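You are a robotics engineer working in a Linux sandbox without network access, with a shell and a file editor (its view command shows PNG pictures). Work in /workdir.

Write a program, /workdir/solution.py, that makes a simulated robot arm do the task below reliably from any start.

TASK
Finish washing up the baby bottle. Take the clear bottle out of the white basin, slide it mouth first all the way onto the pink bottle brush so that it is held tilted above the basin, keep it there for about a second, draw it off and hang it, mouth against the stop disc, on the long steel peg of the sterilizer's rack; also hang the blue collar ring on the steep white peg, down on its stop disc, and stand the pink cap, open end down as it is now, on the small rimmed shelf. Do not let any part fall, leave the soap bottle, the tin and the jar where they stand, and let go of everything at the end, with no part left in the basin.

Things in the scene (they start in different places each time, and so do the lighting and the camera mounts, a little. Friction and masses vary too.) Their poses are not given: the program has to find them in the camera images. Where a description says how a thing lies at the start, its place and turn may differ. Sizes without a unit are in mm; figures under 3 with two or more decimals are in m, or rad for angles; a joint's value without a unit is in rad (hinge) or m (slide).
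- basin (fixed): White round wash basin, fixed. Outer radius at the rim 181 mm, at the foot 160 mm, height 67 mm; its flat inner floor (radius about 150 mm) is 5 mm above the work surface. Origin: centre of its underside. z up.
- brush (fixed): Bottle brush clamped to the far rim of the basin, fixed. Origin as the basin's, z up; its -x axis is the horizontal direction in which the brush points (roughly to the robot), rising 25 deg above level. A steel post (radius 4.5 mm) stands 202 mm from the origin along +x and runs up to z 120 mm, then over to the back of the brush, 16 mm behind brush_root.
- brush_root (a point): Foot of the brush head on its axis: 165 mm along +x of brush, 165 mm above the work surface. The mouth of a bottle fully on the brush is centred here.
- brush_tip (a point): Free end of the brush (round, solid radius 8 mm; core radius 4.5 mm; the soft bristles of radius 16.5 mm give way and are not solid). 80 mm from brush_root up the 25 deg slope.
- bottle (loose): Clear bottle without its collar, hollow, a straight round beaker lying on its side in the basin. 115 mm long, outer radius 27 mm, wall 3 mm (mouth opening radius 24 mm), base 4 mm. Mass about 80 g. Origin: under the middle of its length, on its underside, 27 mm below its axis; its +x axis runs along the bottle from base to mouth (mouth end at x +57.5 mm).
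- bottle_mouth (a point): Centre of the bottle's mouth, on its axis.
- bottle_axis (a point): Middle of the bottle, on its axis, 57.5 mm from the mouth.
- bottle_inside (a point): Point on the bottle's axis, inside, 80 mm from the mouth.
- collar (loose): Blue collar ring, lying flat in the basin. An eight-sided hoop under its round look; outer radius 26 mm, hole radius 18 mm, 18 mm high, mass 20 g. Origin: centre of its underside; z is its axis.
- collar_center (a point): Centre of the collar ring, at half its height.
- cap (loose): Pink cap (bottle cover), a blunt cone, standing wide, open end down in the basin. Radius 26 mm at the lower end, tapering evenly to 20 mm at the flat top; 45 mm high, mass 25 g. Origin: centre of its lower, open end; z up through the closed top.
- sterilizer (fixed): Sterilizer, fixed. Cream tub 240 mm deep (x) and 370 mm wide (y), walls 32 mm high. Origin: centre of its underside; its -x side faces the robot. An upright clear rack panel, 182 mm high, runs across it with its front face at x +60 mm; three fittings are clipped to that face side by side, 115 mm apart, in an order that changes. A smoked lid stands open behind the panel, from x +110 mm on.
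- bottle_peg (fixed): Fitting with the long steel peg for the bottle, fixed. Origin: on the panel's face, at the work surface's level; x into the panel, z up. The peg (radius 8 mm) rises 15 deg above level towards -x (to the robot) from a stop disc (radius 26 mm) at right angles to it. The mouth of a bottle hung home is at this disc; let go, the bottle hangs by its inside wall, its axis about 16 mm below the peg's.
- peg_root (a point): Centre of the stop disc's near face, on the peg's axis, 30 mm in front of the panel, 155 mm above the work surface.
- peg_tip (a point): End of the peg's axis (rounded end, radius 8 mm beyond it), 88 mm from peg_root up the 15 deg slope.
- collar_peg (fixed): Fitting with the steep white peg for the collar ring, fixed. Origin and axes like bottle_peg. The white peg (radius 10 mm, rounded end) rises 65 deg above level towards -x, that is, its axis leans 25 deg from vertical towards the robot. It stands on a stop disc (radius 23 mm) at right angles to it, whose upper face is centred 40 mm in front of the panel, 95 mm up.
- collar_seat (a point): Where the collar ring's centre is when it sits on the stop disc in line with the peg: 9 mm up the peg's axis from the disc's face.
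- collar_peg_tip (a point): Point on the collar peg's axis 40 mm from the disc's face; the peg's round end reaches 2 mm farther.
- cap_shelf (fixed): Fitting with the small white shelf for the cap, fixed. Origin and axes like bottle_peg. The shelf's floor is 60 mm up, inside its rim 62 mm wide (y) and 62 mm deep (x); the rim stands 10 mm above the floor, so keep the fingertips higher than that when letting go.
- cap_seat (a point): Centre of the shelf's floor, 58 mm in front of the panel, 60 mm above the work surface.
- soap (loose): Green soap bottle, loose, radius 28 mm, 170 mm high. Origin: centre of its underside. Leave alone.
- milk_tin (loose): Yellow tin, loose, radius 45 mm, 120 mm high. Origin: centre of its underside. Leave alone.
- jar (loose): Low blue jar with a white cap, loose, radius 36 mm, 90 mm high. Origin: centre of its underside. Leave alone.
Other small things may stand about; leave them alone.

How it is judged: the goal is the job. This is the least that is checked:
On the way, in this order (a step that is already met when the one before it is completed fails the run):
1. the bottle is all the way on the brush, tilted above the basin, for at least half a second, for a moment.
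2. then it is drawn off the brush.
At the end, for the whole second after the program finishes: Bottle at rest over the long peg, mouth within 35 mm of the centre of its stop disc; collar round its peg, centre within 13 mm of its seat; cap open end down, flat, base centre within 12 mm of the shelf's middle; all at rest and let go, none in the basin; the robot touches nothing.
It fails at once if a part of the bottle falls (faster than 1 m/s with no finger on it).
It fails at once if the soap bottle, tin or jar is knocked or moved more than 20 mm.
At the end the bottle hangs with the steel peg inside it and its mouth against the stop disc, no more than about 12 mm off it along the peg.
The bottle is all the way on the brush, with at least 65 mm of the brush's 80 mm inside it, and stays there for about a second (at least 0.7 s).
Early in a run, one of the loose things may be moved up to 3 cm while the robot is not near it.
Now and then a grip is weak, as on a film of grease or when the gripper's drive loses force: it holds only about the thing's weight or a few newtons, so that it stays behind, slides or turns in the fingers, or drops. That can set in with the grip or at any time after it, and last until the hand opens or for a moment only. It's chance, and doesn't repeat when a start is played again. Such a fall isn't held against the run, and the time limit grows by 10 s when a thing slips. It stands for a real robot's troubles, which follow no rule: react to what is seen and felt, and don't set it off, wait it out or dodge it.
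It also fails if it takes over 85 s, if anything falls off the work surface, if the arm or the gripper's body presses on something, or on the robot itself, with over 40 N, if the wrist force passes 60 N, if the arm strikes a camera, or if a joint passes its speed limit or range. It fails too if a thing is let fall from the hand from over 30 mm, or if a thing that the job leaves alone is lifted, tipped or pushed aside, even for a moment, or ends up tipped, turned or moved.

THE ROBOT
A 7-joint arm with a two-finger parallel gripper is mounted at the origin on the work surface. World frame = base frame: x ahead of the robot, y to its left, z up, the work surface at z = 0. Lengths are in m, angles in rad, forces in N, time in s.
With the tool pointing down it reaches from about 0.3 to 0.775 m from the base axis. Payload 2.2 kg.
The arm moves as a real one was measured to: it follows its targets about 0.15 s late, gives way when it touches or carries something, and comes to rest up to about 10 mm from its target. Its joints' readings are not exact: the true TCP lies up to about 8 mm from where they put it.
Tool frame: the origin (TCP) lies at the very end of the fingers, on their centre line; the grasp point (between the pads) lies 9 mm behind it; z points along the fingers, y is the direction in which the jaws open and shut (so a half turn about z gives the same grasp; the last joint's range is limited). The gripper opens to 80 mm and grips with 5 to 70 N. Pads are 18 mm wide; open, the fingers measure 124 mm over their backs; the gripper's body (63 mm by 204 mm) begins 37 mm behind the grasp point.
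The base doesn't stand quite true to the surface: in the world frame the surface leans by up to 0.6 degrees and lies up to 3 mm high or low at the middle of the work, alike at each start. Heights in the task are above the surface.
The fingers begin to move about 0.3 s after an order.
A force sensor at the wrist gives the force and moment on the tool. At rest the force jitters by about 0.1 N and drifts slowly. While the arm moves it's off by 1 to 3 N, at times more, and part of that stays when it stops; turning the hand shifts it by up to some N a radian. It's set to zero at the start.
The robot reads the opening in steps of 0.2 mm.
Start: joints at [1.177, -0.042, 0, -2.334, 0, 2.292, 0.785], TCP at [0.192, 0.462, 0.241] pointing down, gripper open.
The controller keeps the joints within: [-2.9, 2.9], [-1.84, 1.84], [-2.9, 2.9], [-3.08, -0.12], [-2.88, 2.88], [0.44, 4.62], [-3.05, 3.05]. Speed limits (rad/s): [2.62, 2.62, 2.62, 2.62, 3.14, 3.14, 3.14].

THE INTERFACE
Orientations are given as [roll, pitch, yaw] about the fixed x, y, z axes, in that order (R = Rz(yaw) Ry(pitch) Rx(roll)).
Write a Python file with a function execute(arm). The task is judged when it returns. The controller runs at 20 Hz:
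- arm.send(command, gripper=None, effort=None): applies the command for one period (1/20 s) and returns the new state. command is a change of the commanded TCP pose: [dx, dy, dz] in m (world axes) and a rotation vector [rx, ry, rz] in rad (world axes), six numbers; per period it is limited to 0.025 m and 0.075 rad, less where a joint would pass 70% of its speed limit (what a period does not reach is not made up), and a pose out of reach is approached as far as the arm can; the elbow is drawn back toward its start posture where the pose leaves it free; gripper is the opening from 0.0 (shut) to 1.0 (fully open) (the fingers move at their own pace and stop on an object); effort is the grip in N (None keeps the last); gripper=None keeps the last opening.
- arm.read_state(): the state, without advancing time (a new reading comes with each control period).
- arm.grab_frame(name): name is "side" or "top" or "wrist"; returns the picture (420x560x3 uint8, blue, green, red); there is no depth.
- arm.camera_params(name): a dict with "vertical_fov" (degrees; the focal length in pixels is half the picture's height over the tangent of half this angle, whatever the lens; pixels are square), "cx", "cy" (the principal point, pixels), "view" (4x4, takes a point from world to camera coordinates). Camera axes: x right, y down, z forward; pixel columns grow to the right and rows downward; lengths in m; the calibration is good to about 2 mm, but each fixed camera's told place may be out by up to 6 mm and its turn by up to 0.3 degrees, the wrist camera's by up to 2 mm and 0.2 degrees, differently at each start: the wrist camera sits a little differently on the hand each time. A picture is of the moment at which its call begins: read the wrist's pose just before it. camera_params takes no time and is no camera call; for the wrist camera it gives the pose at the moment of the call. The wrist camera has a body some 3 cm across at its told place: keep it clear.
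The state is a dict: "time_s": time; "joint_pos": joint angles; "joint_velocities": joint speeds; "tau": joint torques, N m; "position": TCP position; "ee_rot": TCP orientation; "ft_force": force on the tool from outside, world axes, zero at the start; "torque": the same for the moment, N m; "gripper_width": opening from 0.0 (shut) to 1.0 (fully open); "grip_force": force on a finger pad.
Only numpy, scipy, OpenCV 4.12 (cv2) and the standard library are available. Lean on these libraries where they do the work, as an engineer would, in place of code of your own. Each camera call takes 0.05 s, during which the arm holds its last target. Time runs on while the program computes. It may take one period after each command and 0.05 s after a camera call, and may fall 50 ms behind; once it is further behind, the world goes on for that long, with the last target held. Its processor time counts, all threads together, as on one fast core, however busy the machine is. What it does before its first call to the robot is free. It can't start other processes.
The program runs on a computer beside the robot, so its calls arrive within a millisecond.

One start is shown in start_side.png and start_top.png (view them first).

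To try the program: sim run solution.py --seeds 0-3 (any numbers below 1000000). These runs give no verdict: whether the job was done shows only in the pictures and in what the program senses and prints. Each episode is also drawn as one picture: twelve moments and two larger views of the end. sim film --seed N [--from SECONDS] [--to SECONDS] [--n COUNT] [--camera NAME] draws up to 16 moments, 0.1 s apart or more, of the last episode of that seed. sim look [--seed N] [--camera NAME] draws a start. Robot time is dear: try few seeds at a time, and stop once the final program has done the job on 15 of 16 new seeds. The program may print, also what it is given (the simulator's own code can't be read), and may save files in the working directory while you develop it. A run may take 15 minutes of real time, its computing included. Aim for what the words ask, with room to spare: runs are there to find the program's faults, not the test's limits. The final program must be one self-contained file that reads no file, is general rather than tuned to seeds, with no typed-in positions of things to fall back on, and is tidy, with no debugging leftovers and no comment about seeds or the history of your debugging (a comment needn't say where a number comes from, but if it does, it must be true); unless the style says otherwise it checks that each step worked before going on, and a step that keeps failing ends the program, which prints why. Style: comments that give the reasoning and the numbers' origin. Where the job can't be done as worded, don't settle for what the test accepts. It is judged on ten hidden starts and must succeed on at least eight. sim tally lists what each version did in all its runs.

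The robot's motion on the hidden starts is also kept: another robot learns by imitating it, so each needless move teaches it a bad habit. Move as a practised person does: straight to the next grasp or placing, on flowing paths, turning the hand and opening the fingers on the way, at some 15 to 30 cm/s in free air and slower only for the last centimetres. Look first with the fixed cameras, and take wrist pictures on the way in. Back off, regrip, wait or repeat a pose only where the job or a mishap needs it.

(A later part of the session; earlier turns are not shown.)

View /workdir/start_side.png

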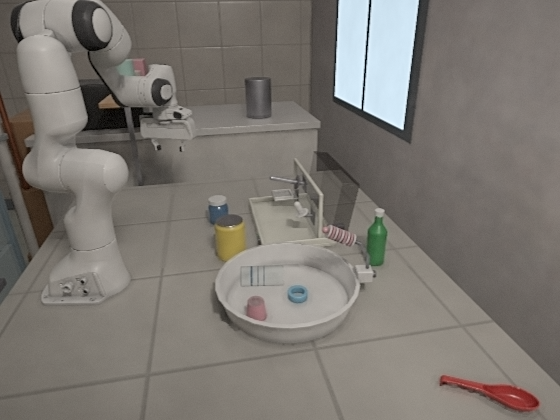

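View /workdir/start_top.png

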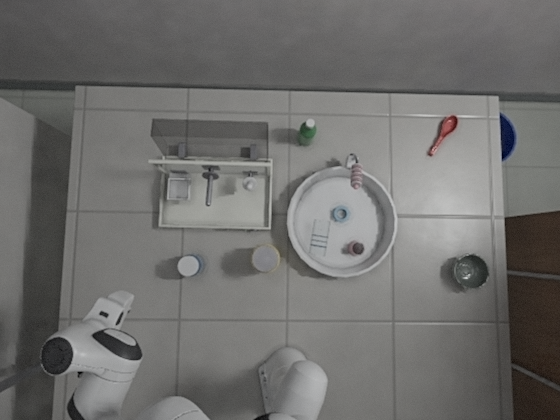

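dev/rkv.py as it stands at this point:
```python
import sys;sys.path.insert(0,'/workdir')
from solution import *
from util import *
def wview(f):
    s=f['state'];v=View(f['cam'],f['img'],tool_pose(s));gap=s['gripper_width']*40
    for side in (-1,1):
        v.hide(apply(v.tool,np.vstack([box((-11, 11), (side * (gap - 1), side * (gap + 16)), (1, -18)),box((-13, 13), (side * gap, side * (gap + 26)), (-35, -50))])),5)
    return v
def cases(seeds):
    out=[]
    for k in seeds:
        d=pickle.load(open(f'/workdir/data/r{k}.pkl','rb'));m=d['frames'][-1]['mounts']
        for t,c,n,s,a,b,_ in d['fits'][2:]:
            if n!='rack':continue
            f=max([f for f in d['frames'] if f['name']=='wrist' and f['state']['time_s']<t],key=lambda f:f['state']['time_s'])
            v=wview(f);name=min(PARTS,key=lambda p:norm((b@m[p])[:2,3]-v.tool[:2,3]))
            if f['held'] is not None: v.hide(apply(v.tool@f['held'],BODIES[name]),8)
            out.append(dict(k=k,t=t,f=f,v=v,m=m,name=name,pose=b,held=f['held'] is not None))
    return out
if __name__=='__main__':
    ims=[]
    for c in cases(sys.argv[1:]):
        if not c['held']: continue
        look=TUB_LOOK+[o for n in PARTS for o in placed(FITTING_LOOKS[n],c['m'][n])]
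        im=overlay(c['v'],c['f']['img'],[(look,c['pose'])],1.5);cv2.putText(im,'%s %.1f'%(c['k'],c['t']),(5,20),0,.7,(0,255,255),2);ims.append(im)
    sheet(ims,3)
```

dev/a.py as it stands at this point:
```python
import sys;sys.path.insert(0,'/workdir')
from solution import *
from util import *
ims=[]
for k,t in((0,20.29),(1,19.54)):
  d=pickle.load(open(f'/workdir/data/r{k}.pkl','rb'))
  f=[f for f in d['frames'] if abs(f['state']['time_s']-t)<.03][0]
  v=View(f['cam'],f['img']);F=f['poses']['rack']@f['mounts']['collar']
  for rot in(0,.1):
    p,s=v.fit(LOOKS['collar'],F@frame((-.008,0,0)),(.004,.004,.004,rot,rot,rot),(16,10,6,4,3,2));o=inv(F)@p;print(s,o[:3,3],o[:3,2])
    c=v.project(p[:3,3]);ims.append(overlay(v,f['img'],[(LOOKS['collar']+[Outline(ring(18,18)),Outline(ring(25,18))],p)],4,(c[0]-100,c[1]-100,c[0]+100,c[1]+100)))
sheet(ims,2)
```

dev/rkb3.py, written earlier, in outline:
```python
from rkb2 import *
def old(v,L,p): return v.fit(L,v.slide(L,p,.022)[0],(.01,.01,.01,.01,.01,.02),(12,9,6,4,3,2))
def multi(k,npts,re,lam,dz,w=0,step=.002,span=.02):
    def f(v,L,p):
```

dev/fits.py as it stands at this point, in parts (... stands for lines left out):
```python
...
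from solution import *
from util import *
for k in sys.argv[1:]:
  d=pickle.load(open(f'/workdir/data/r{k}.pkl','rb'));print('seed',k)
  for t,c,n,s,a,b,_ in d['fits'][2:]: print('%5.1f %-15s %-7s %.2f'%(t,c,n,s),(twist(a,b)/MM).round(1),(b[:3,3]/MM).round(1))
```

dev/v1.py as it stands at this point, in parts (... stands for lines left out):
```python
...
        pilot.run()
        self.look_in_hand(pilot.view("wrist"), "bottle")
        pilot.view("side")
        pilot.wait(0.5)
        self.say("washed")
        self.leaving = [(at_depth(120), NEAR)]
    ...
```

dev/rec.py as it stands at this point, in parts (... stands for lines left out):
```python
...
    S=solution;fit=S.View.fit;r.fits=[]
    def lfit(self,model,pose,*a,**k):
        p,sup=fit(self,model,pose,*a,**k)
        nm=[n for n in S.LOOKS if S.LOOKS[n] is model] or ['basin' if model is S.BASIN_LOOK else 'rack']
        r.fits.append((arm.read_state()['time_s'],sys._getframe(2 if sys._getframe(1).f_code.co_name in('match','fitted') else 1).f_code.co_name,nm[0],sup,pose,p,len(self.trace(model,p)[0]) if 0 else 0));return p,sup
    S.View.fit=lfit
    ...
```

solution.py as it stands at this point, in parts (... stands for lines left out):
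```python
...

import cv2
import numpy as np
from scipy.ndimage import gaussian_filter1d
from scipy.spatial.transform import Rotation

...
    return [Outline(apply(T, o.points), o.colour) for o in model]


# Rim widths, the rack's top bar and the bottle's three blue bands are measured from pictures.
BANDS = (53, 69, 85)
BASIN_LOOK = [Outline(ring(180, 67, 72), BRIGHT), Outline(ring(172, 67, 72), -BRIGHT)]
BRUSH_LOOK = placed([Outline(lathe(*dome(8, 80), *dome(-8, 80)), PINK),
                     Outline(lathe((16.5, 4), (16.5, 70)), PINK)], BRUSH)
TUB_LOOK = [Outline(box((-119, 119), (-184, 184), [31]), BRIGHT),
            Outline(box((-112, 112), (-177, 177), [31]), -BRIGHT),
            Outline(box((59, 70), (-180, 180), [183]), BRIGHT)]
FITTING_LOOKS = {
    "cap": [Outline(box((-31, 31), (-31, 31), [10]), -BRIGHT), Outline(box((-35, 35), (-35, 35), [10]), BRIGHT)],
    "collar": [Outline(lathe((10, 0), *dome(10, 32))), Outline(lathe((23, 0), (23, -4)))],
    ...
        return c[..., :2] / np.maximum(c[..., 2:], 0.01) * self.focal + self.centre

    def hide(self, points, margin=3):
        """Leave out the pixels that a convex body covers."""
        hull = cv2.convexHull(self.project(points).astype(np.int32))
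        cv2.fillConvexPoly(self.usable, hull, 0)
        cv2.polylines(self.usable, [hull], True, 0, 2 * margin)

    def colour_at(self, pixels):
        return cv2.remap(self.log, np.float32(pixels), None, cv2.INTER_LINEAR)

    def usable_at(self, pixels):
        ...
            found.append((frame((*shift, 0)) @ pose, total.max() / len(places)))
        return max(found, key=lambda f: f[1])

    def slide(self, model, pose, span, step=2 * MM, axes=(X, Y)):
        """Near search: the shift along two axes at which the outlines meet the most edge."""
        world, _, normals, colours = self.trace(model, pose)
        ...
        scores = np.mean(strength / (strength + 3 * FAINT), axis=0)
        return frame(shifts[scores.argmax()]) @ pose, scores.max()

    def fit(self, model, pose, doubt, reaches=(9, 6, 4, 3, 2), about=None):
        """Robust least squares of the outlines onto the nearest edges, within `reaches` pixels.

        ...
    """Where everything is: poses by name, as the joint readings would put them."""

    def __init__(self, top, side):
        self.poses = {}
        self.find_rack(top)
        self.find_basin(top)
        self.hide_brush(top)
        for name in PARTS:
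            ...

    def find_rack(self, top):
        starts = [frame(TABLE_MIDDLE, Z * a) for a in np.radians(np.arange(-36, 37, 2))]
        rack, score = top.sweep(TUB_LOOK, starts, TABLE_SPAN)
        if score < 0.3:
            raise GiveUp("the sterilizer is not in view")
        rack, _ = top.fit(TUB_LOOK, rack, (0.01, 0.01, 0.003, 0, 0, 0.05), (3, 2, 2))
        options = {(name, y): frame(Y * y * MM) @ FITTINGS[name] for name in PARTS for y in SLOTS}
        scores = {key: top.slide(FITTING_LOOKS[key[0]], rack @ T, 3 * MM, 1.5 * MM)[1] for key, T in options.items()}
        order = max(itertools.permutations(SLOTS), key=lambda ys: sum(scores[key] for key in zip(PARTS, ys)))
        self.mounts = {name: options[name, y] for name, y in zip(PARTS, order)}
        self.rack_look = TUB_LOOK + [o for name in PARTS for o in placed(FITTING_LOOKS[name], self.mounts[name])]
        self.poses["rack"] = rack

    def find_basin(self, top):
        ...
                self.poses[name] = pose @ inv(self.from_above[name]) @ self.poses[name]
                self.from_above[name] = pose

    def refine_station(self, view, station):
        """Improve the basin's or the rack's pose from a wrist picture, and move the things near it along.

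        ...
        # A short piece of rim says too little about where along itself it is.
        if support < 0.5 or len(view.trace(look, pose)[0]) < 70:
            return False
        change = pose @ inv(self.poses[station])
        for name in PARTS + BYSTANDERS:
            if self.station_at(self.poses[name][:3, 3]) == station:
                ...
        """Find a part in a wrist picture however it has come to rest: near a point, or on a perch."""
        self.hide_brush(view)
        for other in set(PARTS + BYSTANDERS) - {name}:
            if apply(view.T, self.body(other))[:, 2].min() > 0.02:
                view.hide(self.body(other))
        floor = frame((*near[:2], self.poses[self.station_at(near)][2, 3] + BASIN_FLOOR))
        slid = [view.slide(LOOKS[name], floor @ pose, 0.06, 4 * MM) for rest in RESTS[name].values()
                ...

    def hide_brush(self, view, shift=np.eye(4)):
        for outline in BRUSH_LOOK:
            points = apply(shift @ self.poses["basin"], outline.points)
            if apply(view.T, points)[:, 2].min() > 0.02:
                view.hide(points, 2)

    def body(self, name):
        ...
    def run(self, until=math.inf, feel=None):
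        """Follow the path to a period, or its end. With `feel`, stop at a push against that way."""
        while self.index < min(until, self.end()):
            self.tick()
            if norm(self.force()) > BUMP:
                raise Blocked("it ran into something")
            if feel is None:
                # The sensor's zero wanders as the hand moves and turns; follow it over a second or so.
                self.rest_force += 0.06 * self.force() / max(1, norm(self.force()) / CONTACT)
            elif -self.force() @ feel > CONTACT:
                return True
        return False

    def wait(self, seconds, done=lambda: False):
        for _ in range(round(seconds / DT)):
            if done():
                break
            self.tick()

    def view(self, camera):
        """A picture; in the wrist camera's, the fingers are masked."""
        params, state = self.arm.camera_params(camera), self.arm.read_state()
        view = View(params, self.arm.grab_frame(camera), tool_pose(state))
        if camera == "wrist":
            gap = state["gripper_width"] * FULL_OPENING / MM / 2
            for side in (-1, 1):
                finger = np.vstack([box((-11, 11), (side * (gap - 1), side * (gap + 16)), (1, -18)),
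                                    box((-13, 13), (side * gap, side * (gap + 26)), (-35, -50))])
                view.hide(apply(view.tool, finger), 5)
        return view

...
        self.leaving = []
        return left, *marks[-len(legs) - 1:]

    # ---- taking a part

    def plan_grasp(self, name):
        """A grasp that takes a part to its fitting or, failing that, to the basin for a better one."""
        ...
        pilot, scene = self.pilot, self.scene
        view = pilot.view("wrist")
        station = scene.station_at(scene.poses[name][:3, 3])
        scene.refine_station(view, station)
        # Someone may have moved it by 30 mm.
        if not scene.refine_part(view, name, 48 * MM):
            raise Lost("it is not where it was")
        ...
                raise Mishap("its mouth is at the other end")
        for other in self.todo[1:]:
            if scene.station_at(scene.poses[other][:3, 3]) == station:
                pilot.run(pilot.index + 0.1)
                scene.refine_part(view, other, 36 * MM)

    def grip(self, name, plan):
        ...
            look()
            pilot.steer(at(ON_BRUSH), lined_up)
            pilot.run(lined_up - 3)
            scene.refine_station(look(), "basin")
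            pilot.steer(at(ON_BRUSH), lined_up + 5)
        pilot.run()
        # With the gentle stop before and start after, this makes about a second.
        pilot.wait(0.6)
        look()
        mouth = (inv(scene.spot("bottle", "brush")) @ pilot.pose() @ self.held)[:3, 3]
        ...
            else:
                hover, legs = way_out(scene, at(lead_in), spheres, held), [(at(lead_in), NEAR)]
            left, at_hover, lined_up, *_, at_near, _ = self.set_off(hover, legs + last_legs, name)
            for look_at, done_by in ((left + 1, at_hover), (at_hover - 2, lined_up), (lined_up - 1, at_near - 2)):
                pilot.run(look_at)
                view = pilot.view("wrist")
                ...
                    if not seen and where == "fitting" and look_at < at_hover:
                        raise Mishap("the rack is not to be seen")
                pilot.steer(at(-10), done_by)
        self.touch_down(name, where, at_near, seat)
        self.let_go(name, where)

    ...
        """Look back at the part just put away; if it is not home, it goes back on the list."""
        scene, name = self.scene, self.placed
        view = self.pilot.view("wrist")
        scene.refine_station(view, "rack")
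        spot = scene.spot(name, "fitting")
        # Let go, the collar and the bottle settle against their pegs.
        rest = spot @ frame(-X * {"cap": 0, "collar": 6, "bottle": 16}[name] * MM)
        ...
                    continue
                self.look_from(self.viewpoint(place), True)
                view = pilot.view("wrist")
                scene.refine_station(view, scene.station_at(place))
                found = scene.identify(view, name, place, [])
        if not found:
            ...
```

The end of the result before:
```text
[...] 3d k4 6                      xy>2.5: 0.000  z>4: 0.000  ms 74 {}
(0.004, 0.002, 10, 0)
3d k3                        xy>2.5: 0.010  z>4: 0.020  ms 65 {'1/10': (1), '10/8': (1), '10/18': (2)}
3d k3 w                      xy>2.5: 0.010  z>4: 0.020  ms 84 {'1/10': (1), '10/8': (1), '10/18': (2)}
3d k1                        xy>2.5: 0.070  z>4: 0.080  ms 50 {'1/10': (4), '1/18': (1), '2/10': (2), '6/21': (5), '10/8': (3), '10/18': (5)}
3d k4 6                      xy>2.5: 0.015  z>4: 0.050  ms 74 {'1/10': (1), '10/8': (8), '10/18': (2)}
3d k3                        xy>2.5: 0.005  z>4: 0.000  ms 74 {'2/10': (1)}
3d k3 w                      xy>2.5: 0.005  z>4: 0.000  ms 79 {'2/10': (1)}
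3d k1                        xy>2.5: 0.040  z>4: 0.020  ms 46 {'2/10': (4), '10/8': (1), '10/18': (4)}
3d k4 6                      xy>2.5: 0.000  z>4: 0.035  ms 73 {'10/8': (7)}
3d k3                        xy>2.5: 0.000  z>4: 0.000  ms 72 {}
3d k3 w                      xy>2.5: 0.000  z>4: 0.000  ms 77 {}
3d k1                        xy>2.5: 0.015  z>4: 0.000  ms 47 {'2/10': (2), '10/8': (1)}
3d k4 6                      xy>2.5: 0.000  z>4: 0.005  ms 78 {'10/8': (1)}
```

```bash
cd /workdir/dev && cat > bsv.py <<'E'
from rkv import *
ims=[]
for k in sys.argv[1:]:
    d=pickle.load(open(f'/workdir/data/r{k}.pkl','rb'));print(k,'top',(d['frames'][2]['poses']['basin'][:3,3]/MM).round(1))
    for t,c,n,s,a,b,_ in d['fits'][2:]:
        if n!='basin':continue
        f=max([f for f in d['frames'] if f['name']=='wrist' and f['state']['time_s']<t],key=lambda f:f['state']['time_s'])
        v=wview(f);im=cv2.convertScaleAbs(f['img'],alpha=1.2);px=v.trace(BASIN_LOOK,b)[1]
        for q in px: cv2.circle(im,tuple(np.rint(q).astype(int).tolist()),1,(0,0,255),-1)
        for q in v.trace(BRUSH_LOOK,b)[1]: cv2.circle(im,tuple(np.rint(q).astype(int).tolist()),1,(0,255,0),-1)
        print('  %.1f %.2f %d'%(t,s,len(px)),(b[:3,3]/MM).round(1),'spin %.2f'%coordinates(v.tool)[5])
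        cv2.putText(im,'%s %.1f'%(k,t),(5,20),0,.7,(0,255,255),2);ims.append(im)
sheet(ims,4)
E
python3 bsv.py 1 2 3 6 10
```

View /workdir/pics/t.png

```text
1 top [ 541.2 -119.    -0.9]
  3.9 0.87 93 [ 548.  -136.9    0.4] spin 2.56
  13.2 0.82 28 [ 545.  -137.7    0.3] spin 1.27
  21.5 0.00 9 [ 544.  -134.9    0.4] spin 0.57
  24.9 0.88 70 [ 546.4 -132.8    0.8] spin 0.52
2 top [ 486.4 -224.8   -0.4]
  4.4 0.85 22 [ 497.5 -247.2    0.1] spin 2.43
  14.9 0.77 32 [ 484.4 -232.2    0. ] spin 0.66
  26.5 0.94 44 [ 487.4 -228.8   -0.2] spin -0.96
  29.6 0.94 67 [ 485.6 -232.7    0.2] spin -0.43
3 top [ 511.4 -124.2   -0.1]
  3.9 0.80 89 [ 515.3 -127.6    0.7] spin 2.24
  14.1 0.54 26 [ 520.8 -122.4    0.6] spin 0.94
  25.0 0.77 13 [ 514.  -122.     0.4] spin 0.38
  28.4 0.92 69 [ 515.9 -125.3    0.6] spin 0.31
6 top [ 492.7 -214.9   -0.6]
  4.3 0.75 15 [ 496.1 -225.5    0.2] spin 2.60
  15.2 0.89 36 [ 492.1 -224.    -0.4] spin 0.86
  25.0 0.93 44 [ 494.1 -220.2   -0.2] spin 0.80
  28.2 0.92 78 [ 495.1 -220.7    0.1] spin 0.15
10 top [ 523.5 -168.    -0.8]
  3.7 0.79 102 [ 530.3 -179.8   -0.3] spin 2.24
  13.1 0.93 30 [ 526.2 -177.8   -0.4] spin 0.64
  22.9 1.00 13 [ 529.8 -171.8   -0.2] spin -0.41
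  26.3 0.93 75 [ 529.7 -176.3    0.1] spin -0.16
```

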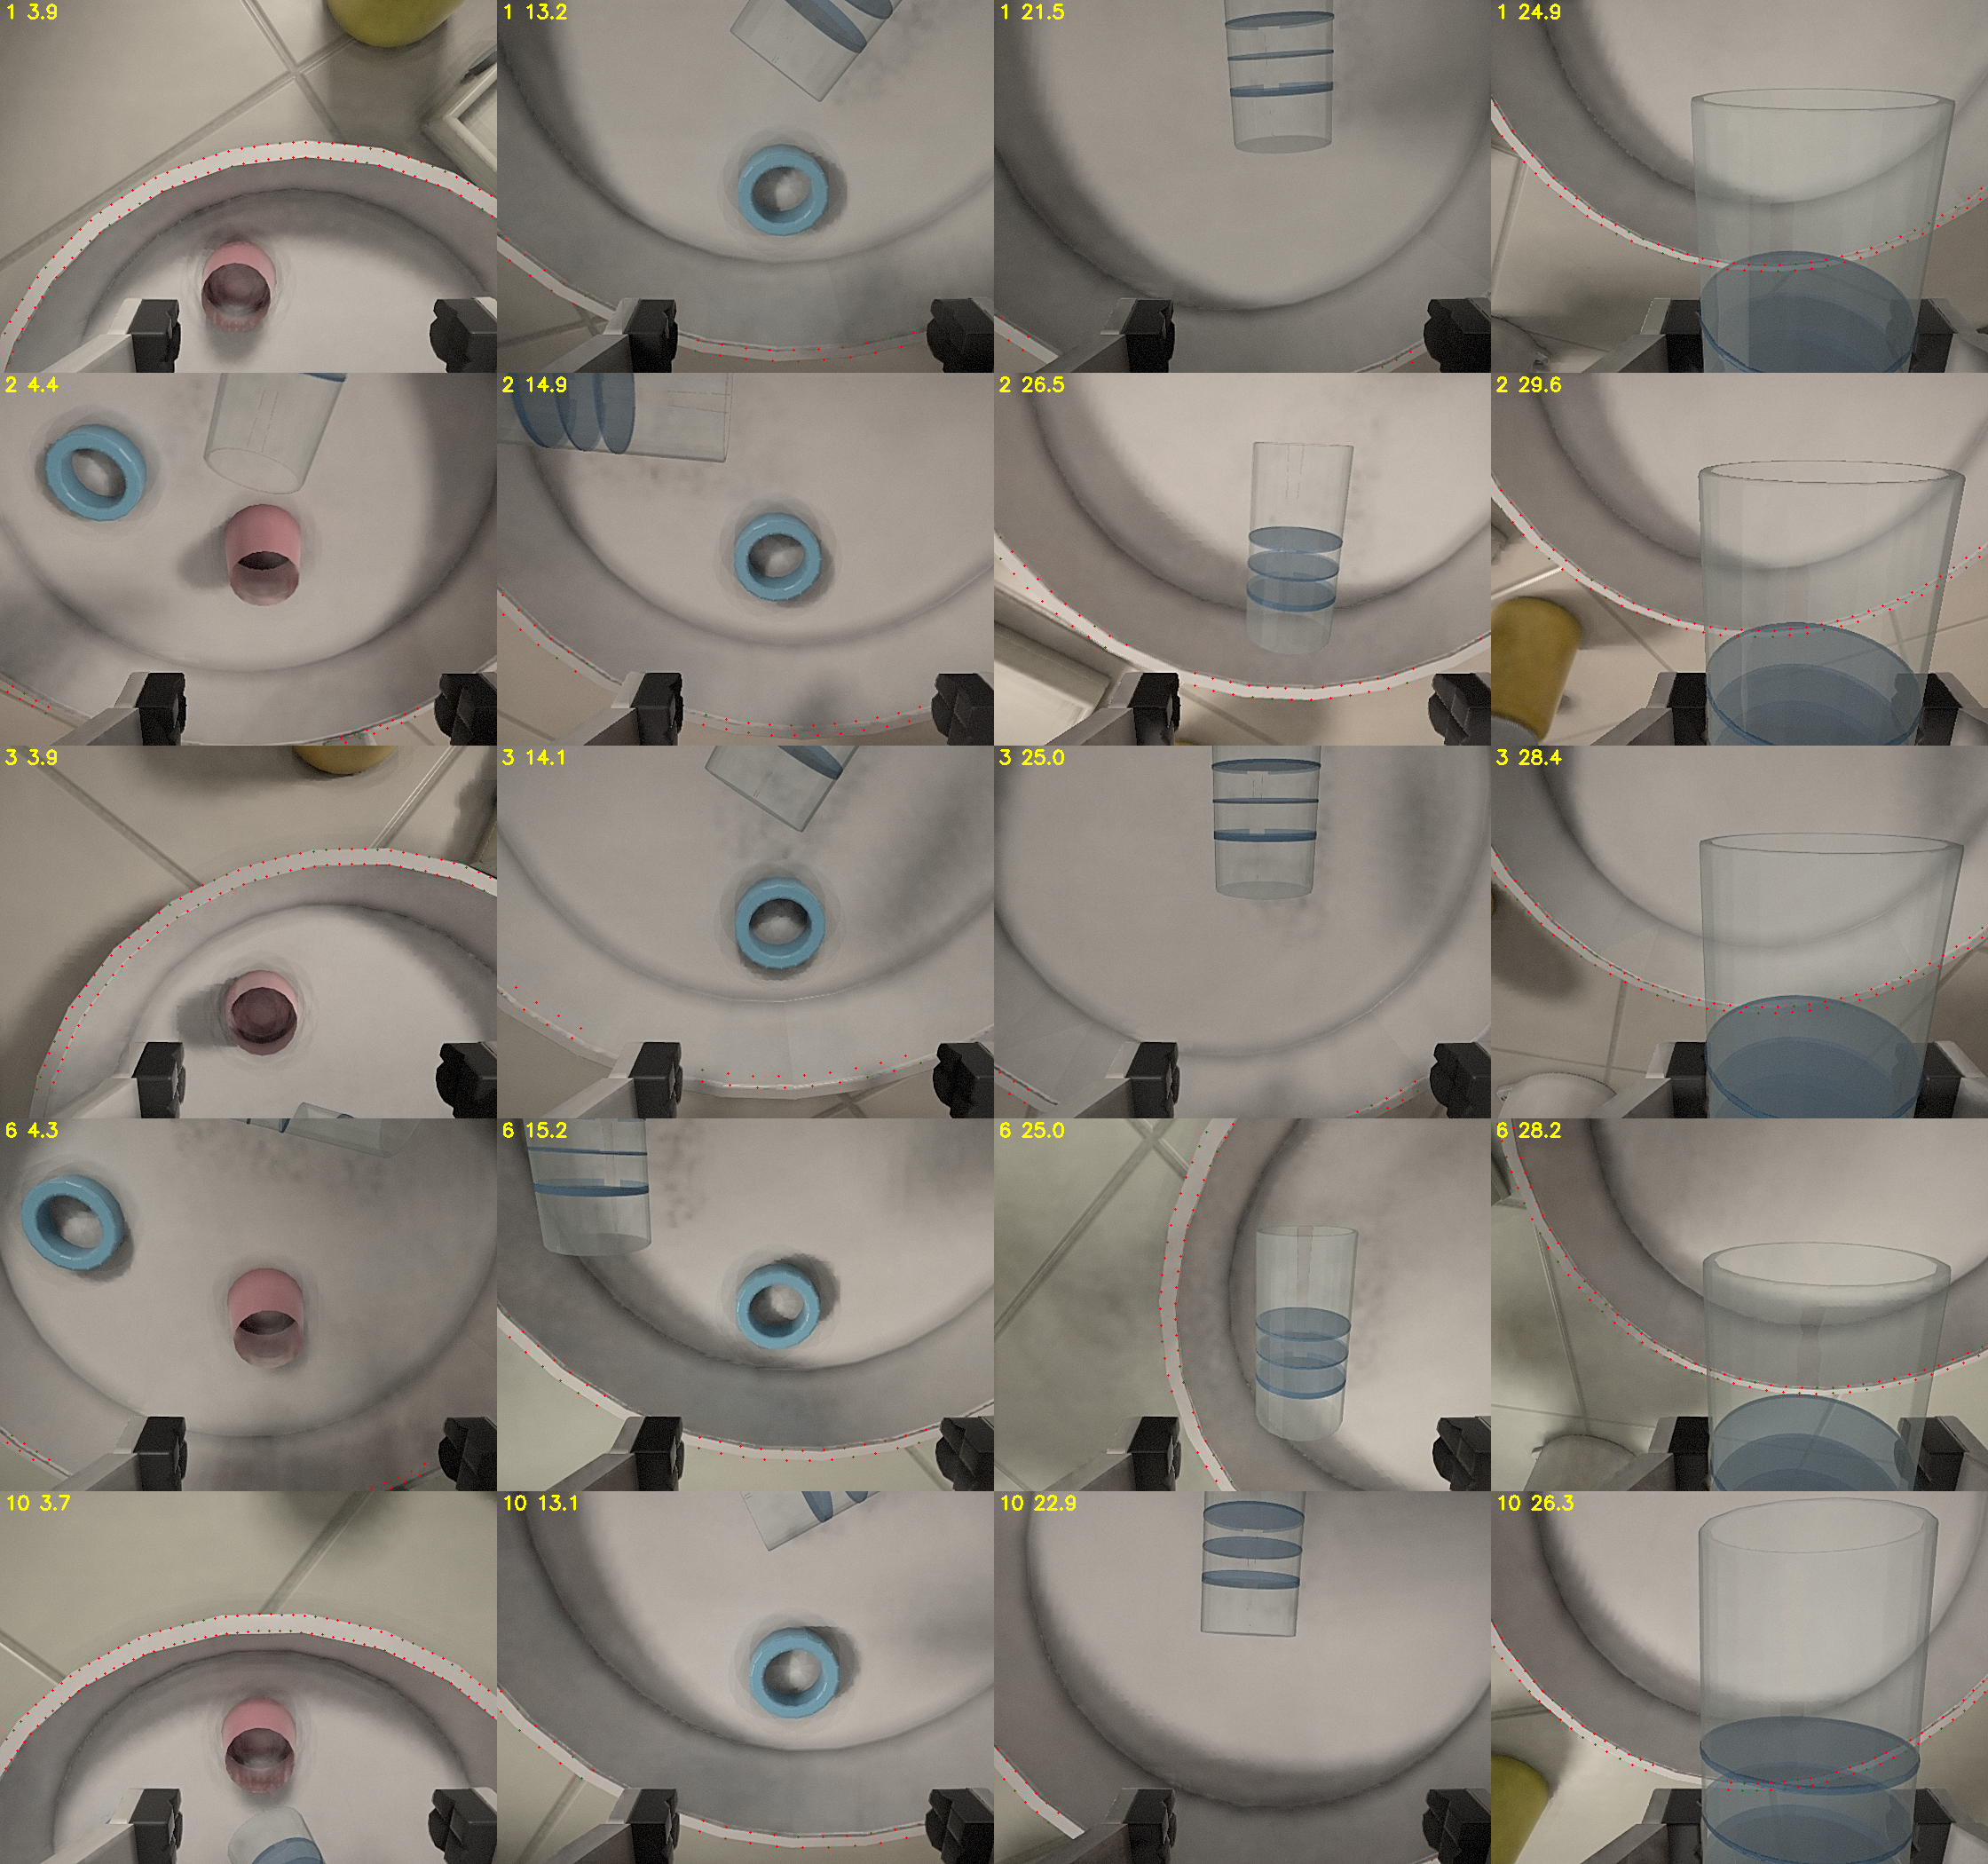

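```bash
cd /workdir/dev && cat > bsc.py <<'E'
from rkv import *
def bcases(seeds):
  out=[]
  for k in seeds:
    d=pickle.load(open(f'/workdir/data/r{k}.pkl','rb'))
    for t,c,n,s,a,b,_ in d['fits'][2:]:
        if n!='basin':continue
        f=max([f for f in d['frames'] if f['name']=='wrist' and f['state']['time_s']<t],key=lambda f:f['state']['time_s'])
        v=wview(f)
        if f['held'] is not None: v.hide(apply(v.tool@f['held'],BODIES['bottle']),8)
        later=[x[5] for x in d['fits'] if x[2] in PARTS and x[1]=='refine_part' and x[3]>.5]
        out.append(dict(k=k,t=t,f=f,v=v,pose=b,prior=f['poses']['basin'],last=[x[5] for x in d['fits'] if x[2]=='basin'][-1]))
  return out
B=bcases(['1','2','3','6','10'])
if __name__=='__main__':
  rng=np.random.default_rng(0)
  for zb in (0,3):
   for ro,ri,rf in((180,172,150),(181,174,150),(181,174,148),(181,175,152),(181,174,154),(180,174,151),(181,173,151)):
    L=[Outline(ring(ro,67,72),BRIGHT),Outline(ring(ri,67,72),-BRIGHT),Outline(ring(rf,5,72),BRIGHT)]
    R=[]
    for c in B:
        v=c['v'];p0=c['last'].copy();p0[2,3]=zb*MM
        p,s=max((v.fit(L,frame(np.r_[rng.normal(size=2)*.004,0])@p0,(.005,.005,.003,0,0,0),(9,6,4,3,2)) for i in range(8)),key=lambda f:f[1])
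        R.append(np.r_[(p[:3,3]-c['last'][:3,3]*(1,1,0))/MM,s,len(v.trace(L,p)[0])])
    R=np.array(R);print(zb,ro,ri,rf,R.mean(0).round(2),R.std(0).round(2))
  L=[Outline(ring(181,67,72),BRIGHT),Outline(ring(174,67,72),-BRIGHT),Outline(ring(150,5,72),BRIGHT)];ims=[]
  for c in B:
        v=c['v'];p0=c['last'].copy();p0[2,3]=3*MM
        p,s=max((v.fit(L,frame(np.r_[rng.normal(size=2)*.004,0])@p0,(.005,.005,.003,0,0,0),(9,6,4,3,2)) for i in range(8)),key=lambda f:f[1])
        print(c['k'],'%.1f %.2f'%(c['t'],s),(p[:3,3]/MM).round(1),len(v.trace(L,p)[0]))
        im=cv2.convertScaleAbs(c['f']['img'],alpha=1.2)
        for q in v.trace(L,p)[1]: cv2.circle(im,tuple(np.rint(q).astype(int).tolist()),1,(0,0,255),-1)
        ims.append(im)
  sheet(ims[:12],4)
E
OPENBLAS_NUM_THREADS=1 python3 bsc.py
```

View /workdir/pics/t.png

```text
0 180 172 150 [ 0.84 -1.61  1.25  0.79 90.9 ] [ 2.36  2.13  1.37  0.06 27.65]
0 181 174 150 [ 0.99 -1.36  0.55  0.77 90.05] [ 2.27  1.89  1.54  0.11 27.28]
0 181 174 148 [ 1.36 -1.43  1.02  0.75 90.65] [ 2.05  2.01  1.15  0.12 26.65]
0 181 175 152 [ 1.56 -1.6   0.62  0.75 89.05] [ 1.72  1.78  0.93  0.12 27.53]
0 181 174 154 [-0.28 -1.07 -0.66  0.79 89.1 ] [ 2.29  2.59  1.73  0.08 27.94]
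0 180 174 151 [ 0.82 -1.98  0.82  0.75 90.2 ] [ 2.34  1.97  1.08  0.11 27.73]
0 181 173 151 [ 0.2  -1.87  0.8   0.8  89.75] [ 2.41  2.48  1.39  0.06 27.87]
3 180 172 150 [ 1.64 -0.95  3.    0.81 89.05] [ 1.78  1.89  1.16  0.07 27.25]
3 181 174 150 [ 1.22 -1.12  2.62  0.79 88.3 ] [ 2.55  1.97  1.36  0.1  27.18]
3 181 174 148 [ 1.26 -1.37  2.62  0.74 88.95] [ 2.73  1.72  1.42  0.12 26.76]
3 181 175 152 [ 2.89 -1.04  3.21  0.74 86.  ] [ 2.8   1.68  1.48  0.12 27.99]
3 181 174 154 [ 1.6  -0.1   2.69  0.76 85.45] [ 1.81  2.06  2.26  0.08 29.33]
3 180 174 151 [ 1.44 -1.15  3.4   0.76 86.5 ] [ 2.48  1.9   0.99  0.1  28.17]
3 181 173 151 [ 1.86 -0.95  3.03  0.81 87.05] [ 1.5   2.11  1.11  0.06 27.83]
1 3.9 0.60 [ 550.9 -137.6    3.5] 134
1 13.2 0.72 [ 547.8 -136.6    1.7] 73
1 21.5 0.82 [ 550.5 -131.1    4.3] 72
1 24.9 0.90 [ 550.6 -133.2    3. ] 63
2 4.4 0.79 [ 490.3 -237.5    3.7] 93
2 14.9 0.71 [ 487.6 -234.     2.1] 82
2 26.5 0.86 [ 489.1 -231.8    1.9] 95
2 29.6 0.90 [ 487.5 -235.9    2.2] 63
3 3.9 0.57 [ 516.2 -129.3    2.5] 138
3 14.1 0.64 [ 515.1 -129.8    1.8] 73
3 25.0 0.79 [ 515.7 -123.8    5. ] 73
3 28.4 0.82 [ 518.2 -126.8    1.8] 63
6 4.3 0.77 [ 498.4 -220.6    5. ] 92
6 15.2 0.83 [ 496.2 -221.2    2.8] 83
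6 25.0 0.70 [ 498.1 -220.6    4.1] 87
6 28.2 0.89 [ 499.  -223.6    3.1] 69
10 3.7 0.57 [ 531.1 -180.1   -0.4] 170
10 13.1 0.87 [ 531.4 -175.7    3.1] 73
10 22.9 0.85 [ 533.5 -175.8    4. ] 79
10 26.3 0.83 [ 533.6 -181.7    6.1] 84
```

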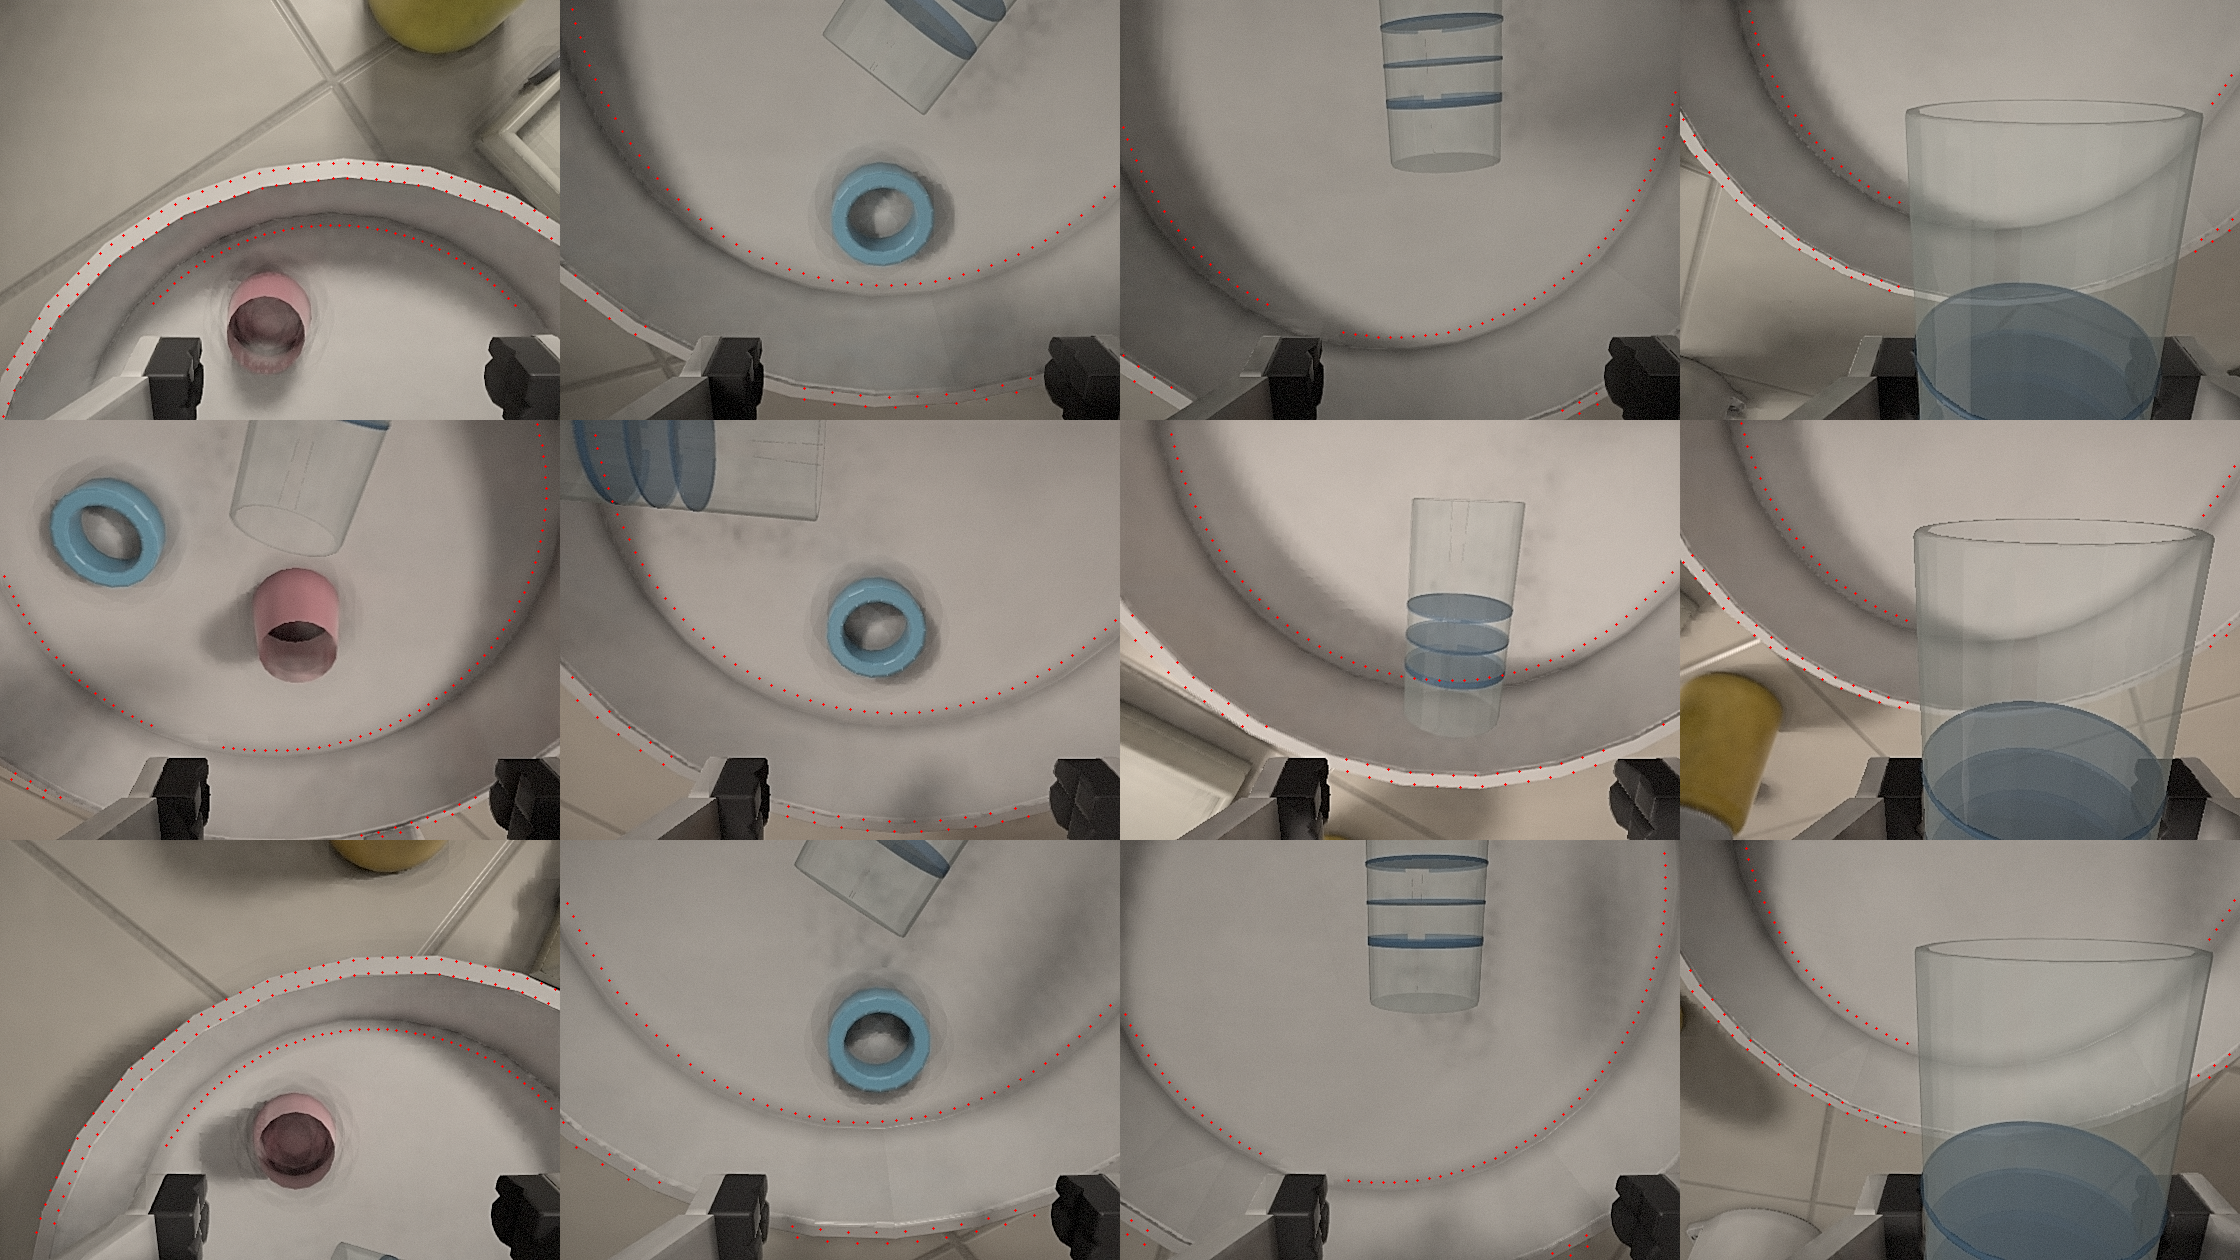

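```bash
cd /workdir && cp solution.py dev/v2.py && python3 - <<'E'
s=open('solution.py').read()
def rep(a,b,n=1):
    global s
    assert s.count(a)==n,(s.count(a),a)
    s=s.replace(a,b)
rep("from scipy.ndimage import gaussian_filter1d","from scipy.ndimage import gaussian_filter1d, maximum_filter")
rep('''# Rim widths, the rack's top bar and the bottle's three blue bands are measured from pictures.''','''# Rim widths, the edge of the basin's floor, the rack's top bar and the bottle's three blue bands are
# measured from pictures.''')
rep('''BRUSH_LOOK = placed(''','''BASIN_FLOOR_LOOK = [Outline(ring(152, 5, 72), BRIGHT)]
BRUSH_LOOK = placed(''')
rep('''            Outline(box((-112, 112), (-177, 177), [31]), -BRIGHT),
            Outline(box((59, 70), (-180, 180), [183]), BRIGHT)]
''','''            Outline(box((-112, 112), (-177, 177), [31]), -BRIGHT)]
BAR_LOOK = [Outline(box((59, 70), (-180, 180), [183]), BRIGHT)]
BAR = box((54, 75), range(-180, 181, 20), (168, 188))
''')
rep('''        """Leave out the pixels that a convex body covers."""
        hull = cv2.convexHull(self.project(points).astype(np.int32))
        cv2.fillConvexPoly(self.usable, hull, 0)
        cv2.polylines(self.usable, [hull], True, 0, 2 * margin)
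''','''        """Leave out the pixels that a convex body covers."""
        points = points[apply(self.T, points)[:, 2] > 0.02]
        if len(points):
            hull = cv2.convexHull(self.project(points).astype(np.int32))
            cv2.fillConvexPoly(self.usable, hull, 0)
            cv2.polylines(self.usable, [hull], True, 0, 2 * margin)
''')
a=s.index('    def slide(self');b=s.index('    def fit(self')
s=s[:a]+'''    def edge_scores(self, model, pose, shifts, step):
        """How much edge the outlines meet, from 0 to 1, at each of a grid of shifts `step` apart."""
        world, _, normals, colours = self.trace(model, pose)
        if len(world) < 10:
            return np.zeros(len(shifts))
        some = slice(None, None, len(world) // 80 + 1)
        world, normals, colours = world[some], normals[some], colours[some]
        camera = np.float32(apply(self.T, world))[:, None] + np.float32(shifts @ self.T[:3, :3].T)
        at = camera[..., :2] / camera[..., 2:] * np.float32(self.focal) + np.float32(self.centre)
        # Compare just inside with just outside, far enough apart to catch an edge between steps.
        gap = np.float32(normals * np.maximum(1, 0.6 * step * self.focal / camera[:, len(shifts) // 2, 2:]))[:, None]
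        strength = contrast((self.colour_at(at - gap) - self.colour_at(at + gap)) / 2, colours) * self.usable_at(at)
        return np.mean(strength / (strength + 3 * FAINT), axis=0)

    def slide(self, model, pose, span, step=2 * MM, axes=(X, Y)):
        """Near search: the best shift along two axes, and its score."""
        n = round(span / step)
        shifts = np.mgrid[-n:n + 1, -n:n + 1].reshape(2, -1).T @ np.array(axes) * step
        scores = self.edge_scores(model, pose, shifts, step)
        return frame(shifts[scores.argmax()] * scores.any()) @ pose, scores.max()

    def rivals(self, model, pose, heights, count):
        """Near search where parallel edges make several shifts fit: the best few, within 20 mm."""
        across = range(-20, 21, 2)
        shifts = box(across, across, heights)
        scores = self.edge_scores(model, pose, shifts, 2 * MM)
        tops = maximum_filter(scores.reshape(len(across), len(across), -1), (3, 3, 1)).ravel()
        return [frame(shift) @ pose for shift in shifts[np.argsort(-scores * (scores == tops))[:count]]]

'''+s[b:]
rep("top.sweep(TUB_LOOK, starts","top.sweep(TUB_LOOK + BAR_LOOK, starts")
rep("top.fit(TUB_LOOK, rack,","top.fit(TUB_LOOK + BAR_LOOK, rack,")
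rep('''        self.rack_look = TUB_LOOK + [o for name in PARTS for o in placed(FITTING_LOOKS[name], self.mounts[name])]
''','''        self.near_looks["rack"] = TUB_LOOK + [o for n in PARTS for o in placed(FITTING_LOOKS[n], self.mounts[n])]
''')
rep('''        self.poses = {}
        self.find_rack''','''        self.poses = {}
        self.near_looks = {"basin": BASIN_LOOK + BASIN_FLOOR_LOOK}      # the stations as the wrist camera sees them
        self.find_rack''')
a=s.index('    def refine_station(self');b=s.index('        change = pose @ inv(self.poses[station])')
s=s[:a]+'''    def guess_station(self, view, station):
        """Poses of the "basin" or the "rack" that may match a wrist picture.

        The overhead camera and the joint readings disagree by up to 20 mm.
        """
        view.hide(apply(self.poses["rack"], BAR))
        heights, count = ([0], 2) if station == "basin" else (range(-10, 11, 5), 4)
        return view.rivals(self.near_looks[station], self.poses[station], heights, count)

    def refine_station(self, view, station, guesses=()):
        """Improve a station's pose from a wrist picture, and move the things near it along."""
        view.hide(apply(self.poses["rack"], BAR))
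        look = self.near_looks[station]
        doubt = (0.005, 0.005, 0.002, 0, 0, 0) if station == "basin" else (0.005, 0.005, 0.005, 0.002, 0.002, 0.01)
        pose, support = max((view.fit(look, guess, doubt, (7, 4, 3, 2)) for guess in (self.poses[station], *guesses)),
                            key=lambda fit: fit[1])
        # A short piece of rim says too little about where along itself it is.
        if support < 0.55 or len(view.trace(look, pose)[0]) < 55:
            return False
'''+s[b:]
rep('''            if apply(view.T, self.body(other))[:, 2].min() > 0.02:
                view.hide(self.body(other))''','''            view.hide(self.body(other))''')
rep('''            points = apply(shift @ self.poses["basin"], outline.points)
            if apply(view.T, points)[:, 2].min() > 0.02:
                view.hide(points, 2)''','''            view.hide(apply(shift @ self.poses["basin"], outline.points), 2)''')
rep('''            self.tick()
            if norm(self.force()) > BUMP:
                raise Blocked("it ran into something")
            if feel is None:
                # The sensor's zero wanders as the hand moves and turns; follow it over a second or so.
                self.rest_force += 0.06 * self.force() / max(1, norm(self.force()) / CONTACT)
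            elif -self.force() @ feel > CONTACT:
                return True
        return False
''','''            self.tick()
            if feel is not None and -self.force() @ feel > CONTACT:
                return
            if norm(self.force()) > BUMP:
                raise Blocked("it ran into something")
            if feel is None:
                # The sensor's zero wanders as the hand moves and turns; follow it over a second or so.
                self.rest_force += 0.06 * self.force() / max(1, norm(self.force()) / CONTACT)

    def keep_going(self):
        """One more period along the path, between two pieces of computing."""
        self.run(self.index + 0.1)
''')
rep('''    # ---- taking a part
''','''    def locate(self, view, station):
        """Find a station afresh in a wrist picture, without holding up the move."""
        self.pilot.keep_going()
        guesses = self.scene.guess_station(view, station)
        self.pilot.keep_going()
        return self.scene.refine_station(view, station, guesses)

    # ---- taking a part
''')
rep('''        scene.refine_station(view, station)
        # Someone''','''        scene.refine_station(view, station, scene.guess_station(view, station))
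        # Someone''')
rep("                pilot.run(pilot.index + 0.1)\n","                pilot.keep_going()\n")
rep('''            scene.refine_station(look(), "basin")''','''            self.locate(look(), "basin")''')
rep('''        pilot.wait(0.6)''','''        pilot.wait(0.5)''')
a=s.index("            for look_at, done_by in");b=s.index("        self.touch_down(name, where, at_near, seat)")
s=s[:a]+'''            station = "rack" if where == "fitting" else "basin"

            def look(period):
                pilot.run(period)
                view = pilot.view("wrist")
                self.look_in_hand(view, name)
                return view

            look(left + 1)
            pilot.steer(at(-10), at_hover)
            # The held bottle fills the picture, and its peg leaves 16 mm of play anyway.
            view = look(at_hover - 2)
            if name != "bottle" and not self.locate(view, station) and station == "rack":
                raise Mishap("the rack is not to be seen")
            pilot.steer(at(-10), lined_up + 2)
            view = look(lined_up - 1)
            if name != "bottle":
                scene.refine_station(view, station)
            pilot.steer(at(-10), at_near - 2)
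'''+s[b:]
rep('''                scene.refine_station(view, scene.station_at(place))''','''                self.locate(view, scene.station_at(place))''')
rep('''        scene.refine_station(view, "rack")
        spot''','''        self.locate(view, "rack")
        spot''')
open('solution.py','w').write(s)
E
sed -i "s/\['basin' if model is S.BASIN_LOOK else 'rack'\]/['basin' if model[0] is S.BASIN_LOOK[0] else 'rack']/" dev/rec.py
cd dev; cat > rkb5.py <<'E'
from rkb3 import *
from bsc import B
def new(v,c,p,station,wide=True):
    sc=Scene.__new__(Scene);sc.poses={n:np.eye(4) for n in PARTS+BYSTANDERS}|{'rack':frame((5,5,0)),'basin':frame((5,5,0))};sc.poses[station]=p
    sc.near_looks={'basin':BASIN_LOOK+BASIN_FLOOR_LOOK,'rack':c}
    ok=sc.refine_station(v,station,sc.guess_station(v,station) if wide else ());return sc.poses[station],ok
l3=lambda c:look(c,FITTING_LOOKS,False)
bench('new',lambda v,L,p:new(v,L,p,'rack'),l3,.008,.003,15,-.005)
bench('new',lambda v,L,p:new(v,L,p,'rack'),l3,.004,.002,15,0)
bench('local',lambda v,L,p:new(v,L,p,'rack',0),l3,.001,.001,15,0)
rng=np.random.default_rng(0)
for c in B:
    R=[];t=time.process_time()
    for i in range(10):
        p,ok=new(c['v'],None,frame(np.r_[np.clip(rng.normal(size=2)*.008,-.016,.016),0])@c['last'],'basin');R.append(np.r_[(p-c['last'])[:3,3]/MM,ok])
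    print(c['k'],'%.0f'%c['t'],np.mean(R,0).round(1),np.ptp(R,axis=0).round(1),'%.0f ms'%((time.process_time()-t)*100))
E
OPENBLAS_NUM_THREADS=1 python3 rkb5.py | sed 's/np.int64//g'
```

```text
new                          xy>2.5: 0.007  z>4: 0.003  ms 64 {'2/10': (1), '10/18': (1)}
new                          xy>2.5: 0.000  z>4: 0.000  ms 64 {}
local                        xy>2.5: 0.003  z>4: 0.000  ms 11 {'10/8': (1)}
1 4 [ 1.9 -4.   0.9  1. ] [0.1 0.1 0.2 0. ] 16 ms
1 13 [-4.3 -4.2 -0.4  0.9] [ 7.5 10.7  2.2  1. ] 18 ms
1 21 [-0.3 -4.6  1.1  1. ] [2.2 0.9 1.2 0. ] 17 ms
1 25 [-0.3 -0.  -0.2  1. ] [1.6 4.5 0.5 0. ] 21 ms
2 4 [ 9.  -4.9  0.3  1. ] [12.2  9.1  1.5  0. ] 22 ms
2 15 [ 0.5 -2.   0.1  1. ] [3.6 4.4 0.9 0. ] 21 ms
2 26 [ 2.5  4.8 -0.4  1. ] [2.8 1.7 1.6 0. ] 20 ms
2 30 [-0.6  0.1 -0.1  1. ] [1.8 1.7 1.6 0. ] 21 ms
3 4 [-0.2 -2.4  1.1  1. ] [0.5 0.8 1.1 0. ] 21 ms
3 14 [-0.4 -2.2 -0.   1. ] [2.4 2.7 0.7 0. ] 20 ms
3 25 [ 0.7 -0.6  0.   1. ] [1.3 2.7 0.7 0. ] 17 ms
3 28 [-1.4 -0.7 -0.4  1. ] [1.4 1.4 0.5 0. ] 18 ms
6 4 [ 6.1 -6.1  0.5  1. ] [10.4 11.1  1.8  0. ] 20 ms
6 15 [-4.3 -2.2 -0.4  1. ] [1.5 3.  1.2 0. ] 19 ms
6 25 [-1.3  0.2 -0.2  1. ] [1.6 1.  0.7 0. ] 20 ms
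6 28 [-0.1  0.2  0.1  1. ] [1.3 1.  0.7 0. ] 20 ms
10 4 [ 0.6 -3.6  0.4  1. ] [0.3 0.1 0.2 0. ] 22 ms
10 13 [-3.8 -2.1  0.   1. ] [5.1 8.3 2.3 0. ] 18 ms
10 23 [-0.8  3.   0.9  1. ] [5.4 2.5 2.5 0. ] 19 ms
10 26 [-1.3 -0.4 -0.1  1. ] [1.3 0.7 0.9 0. ] 19 ms
```

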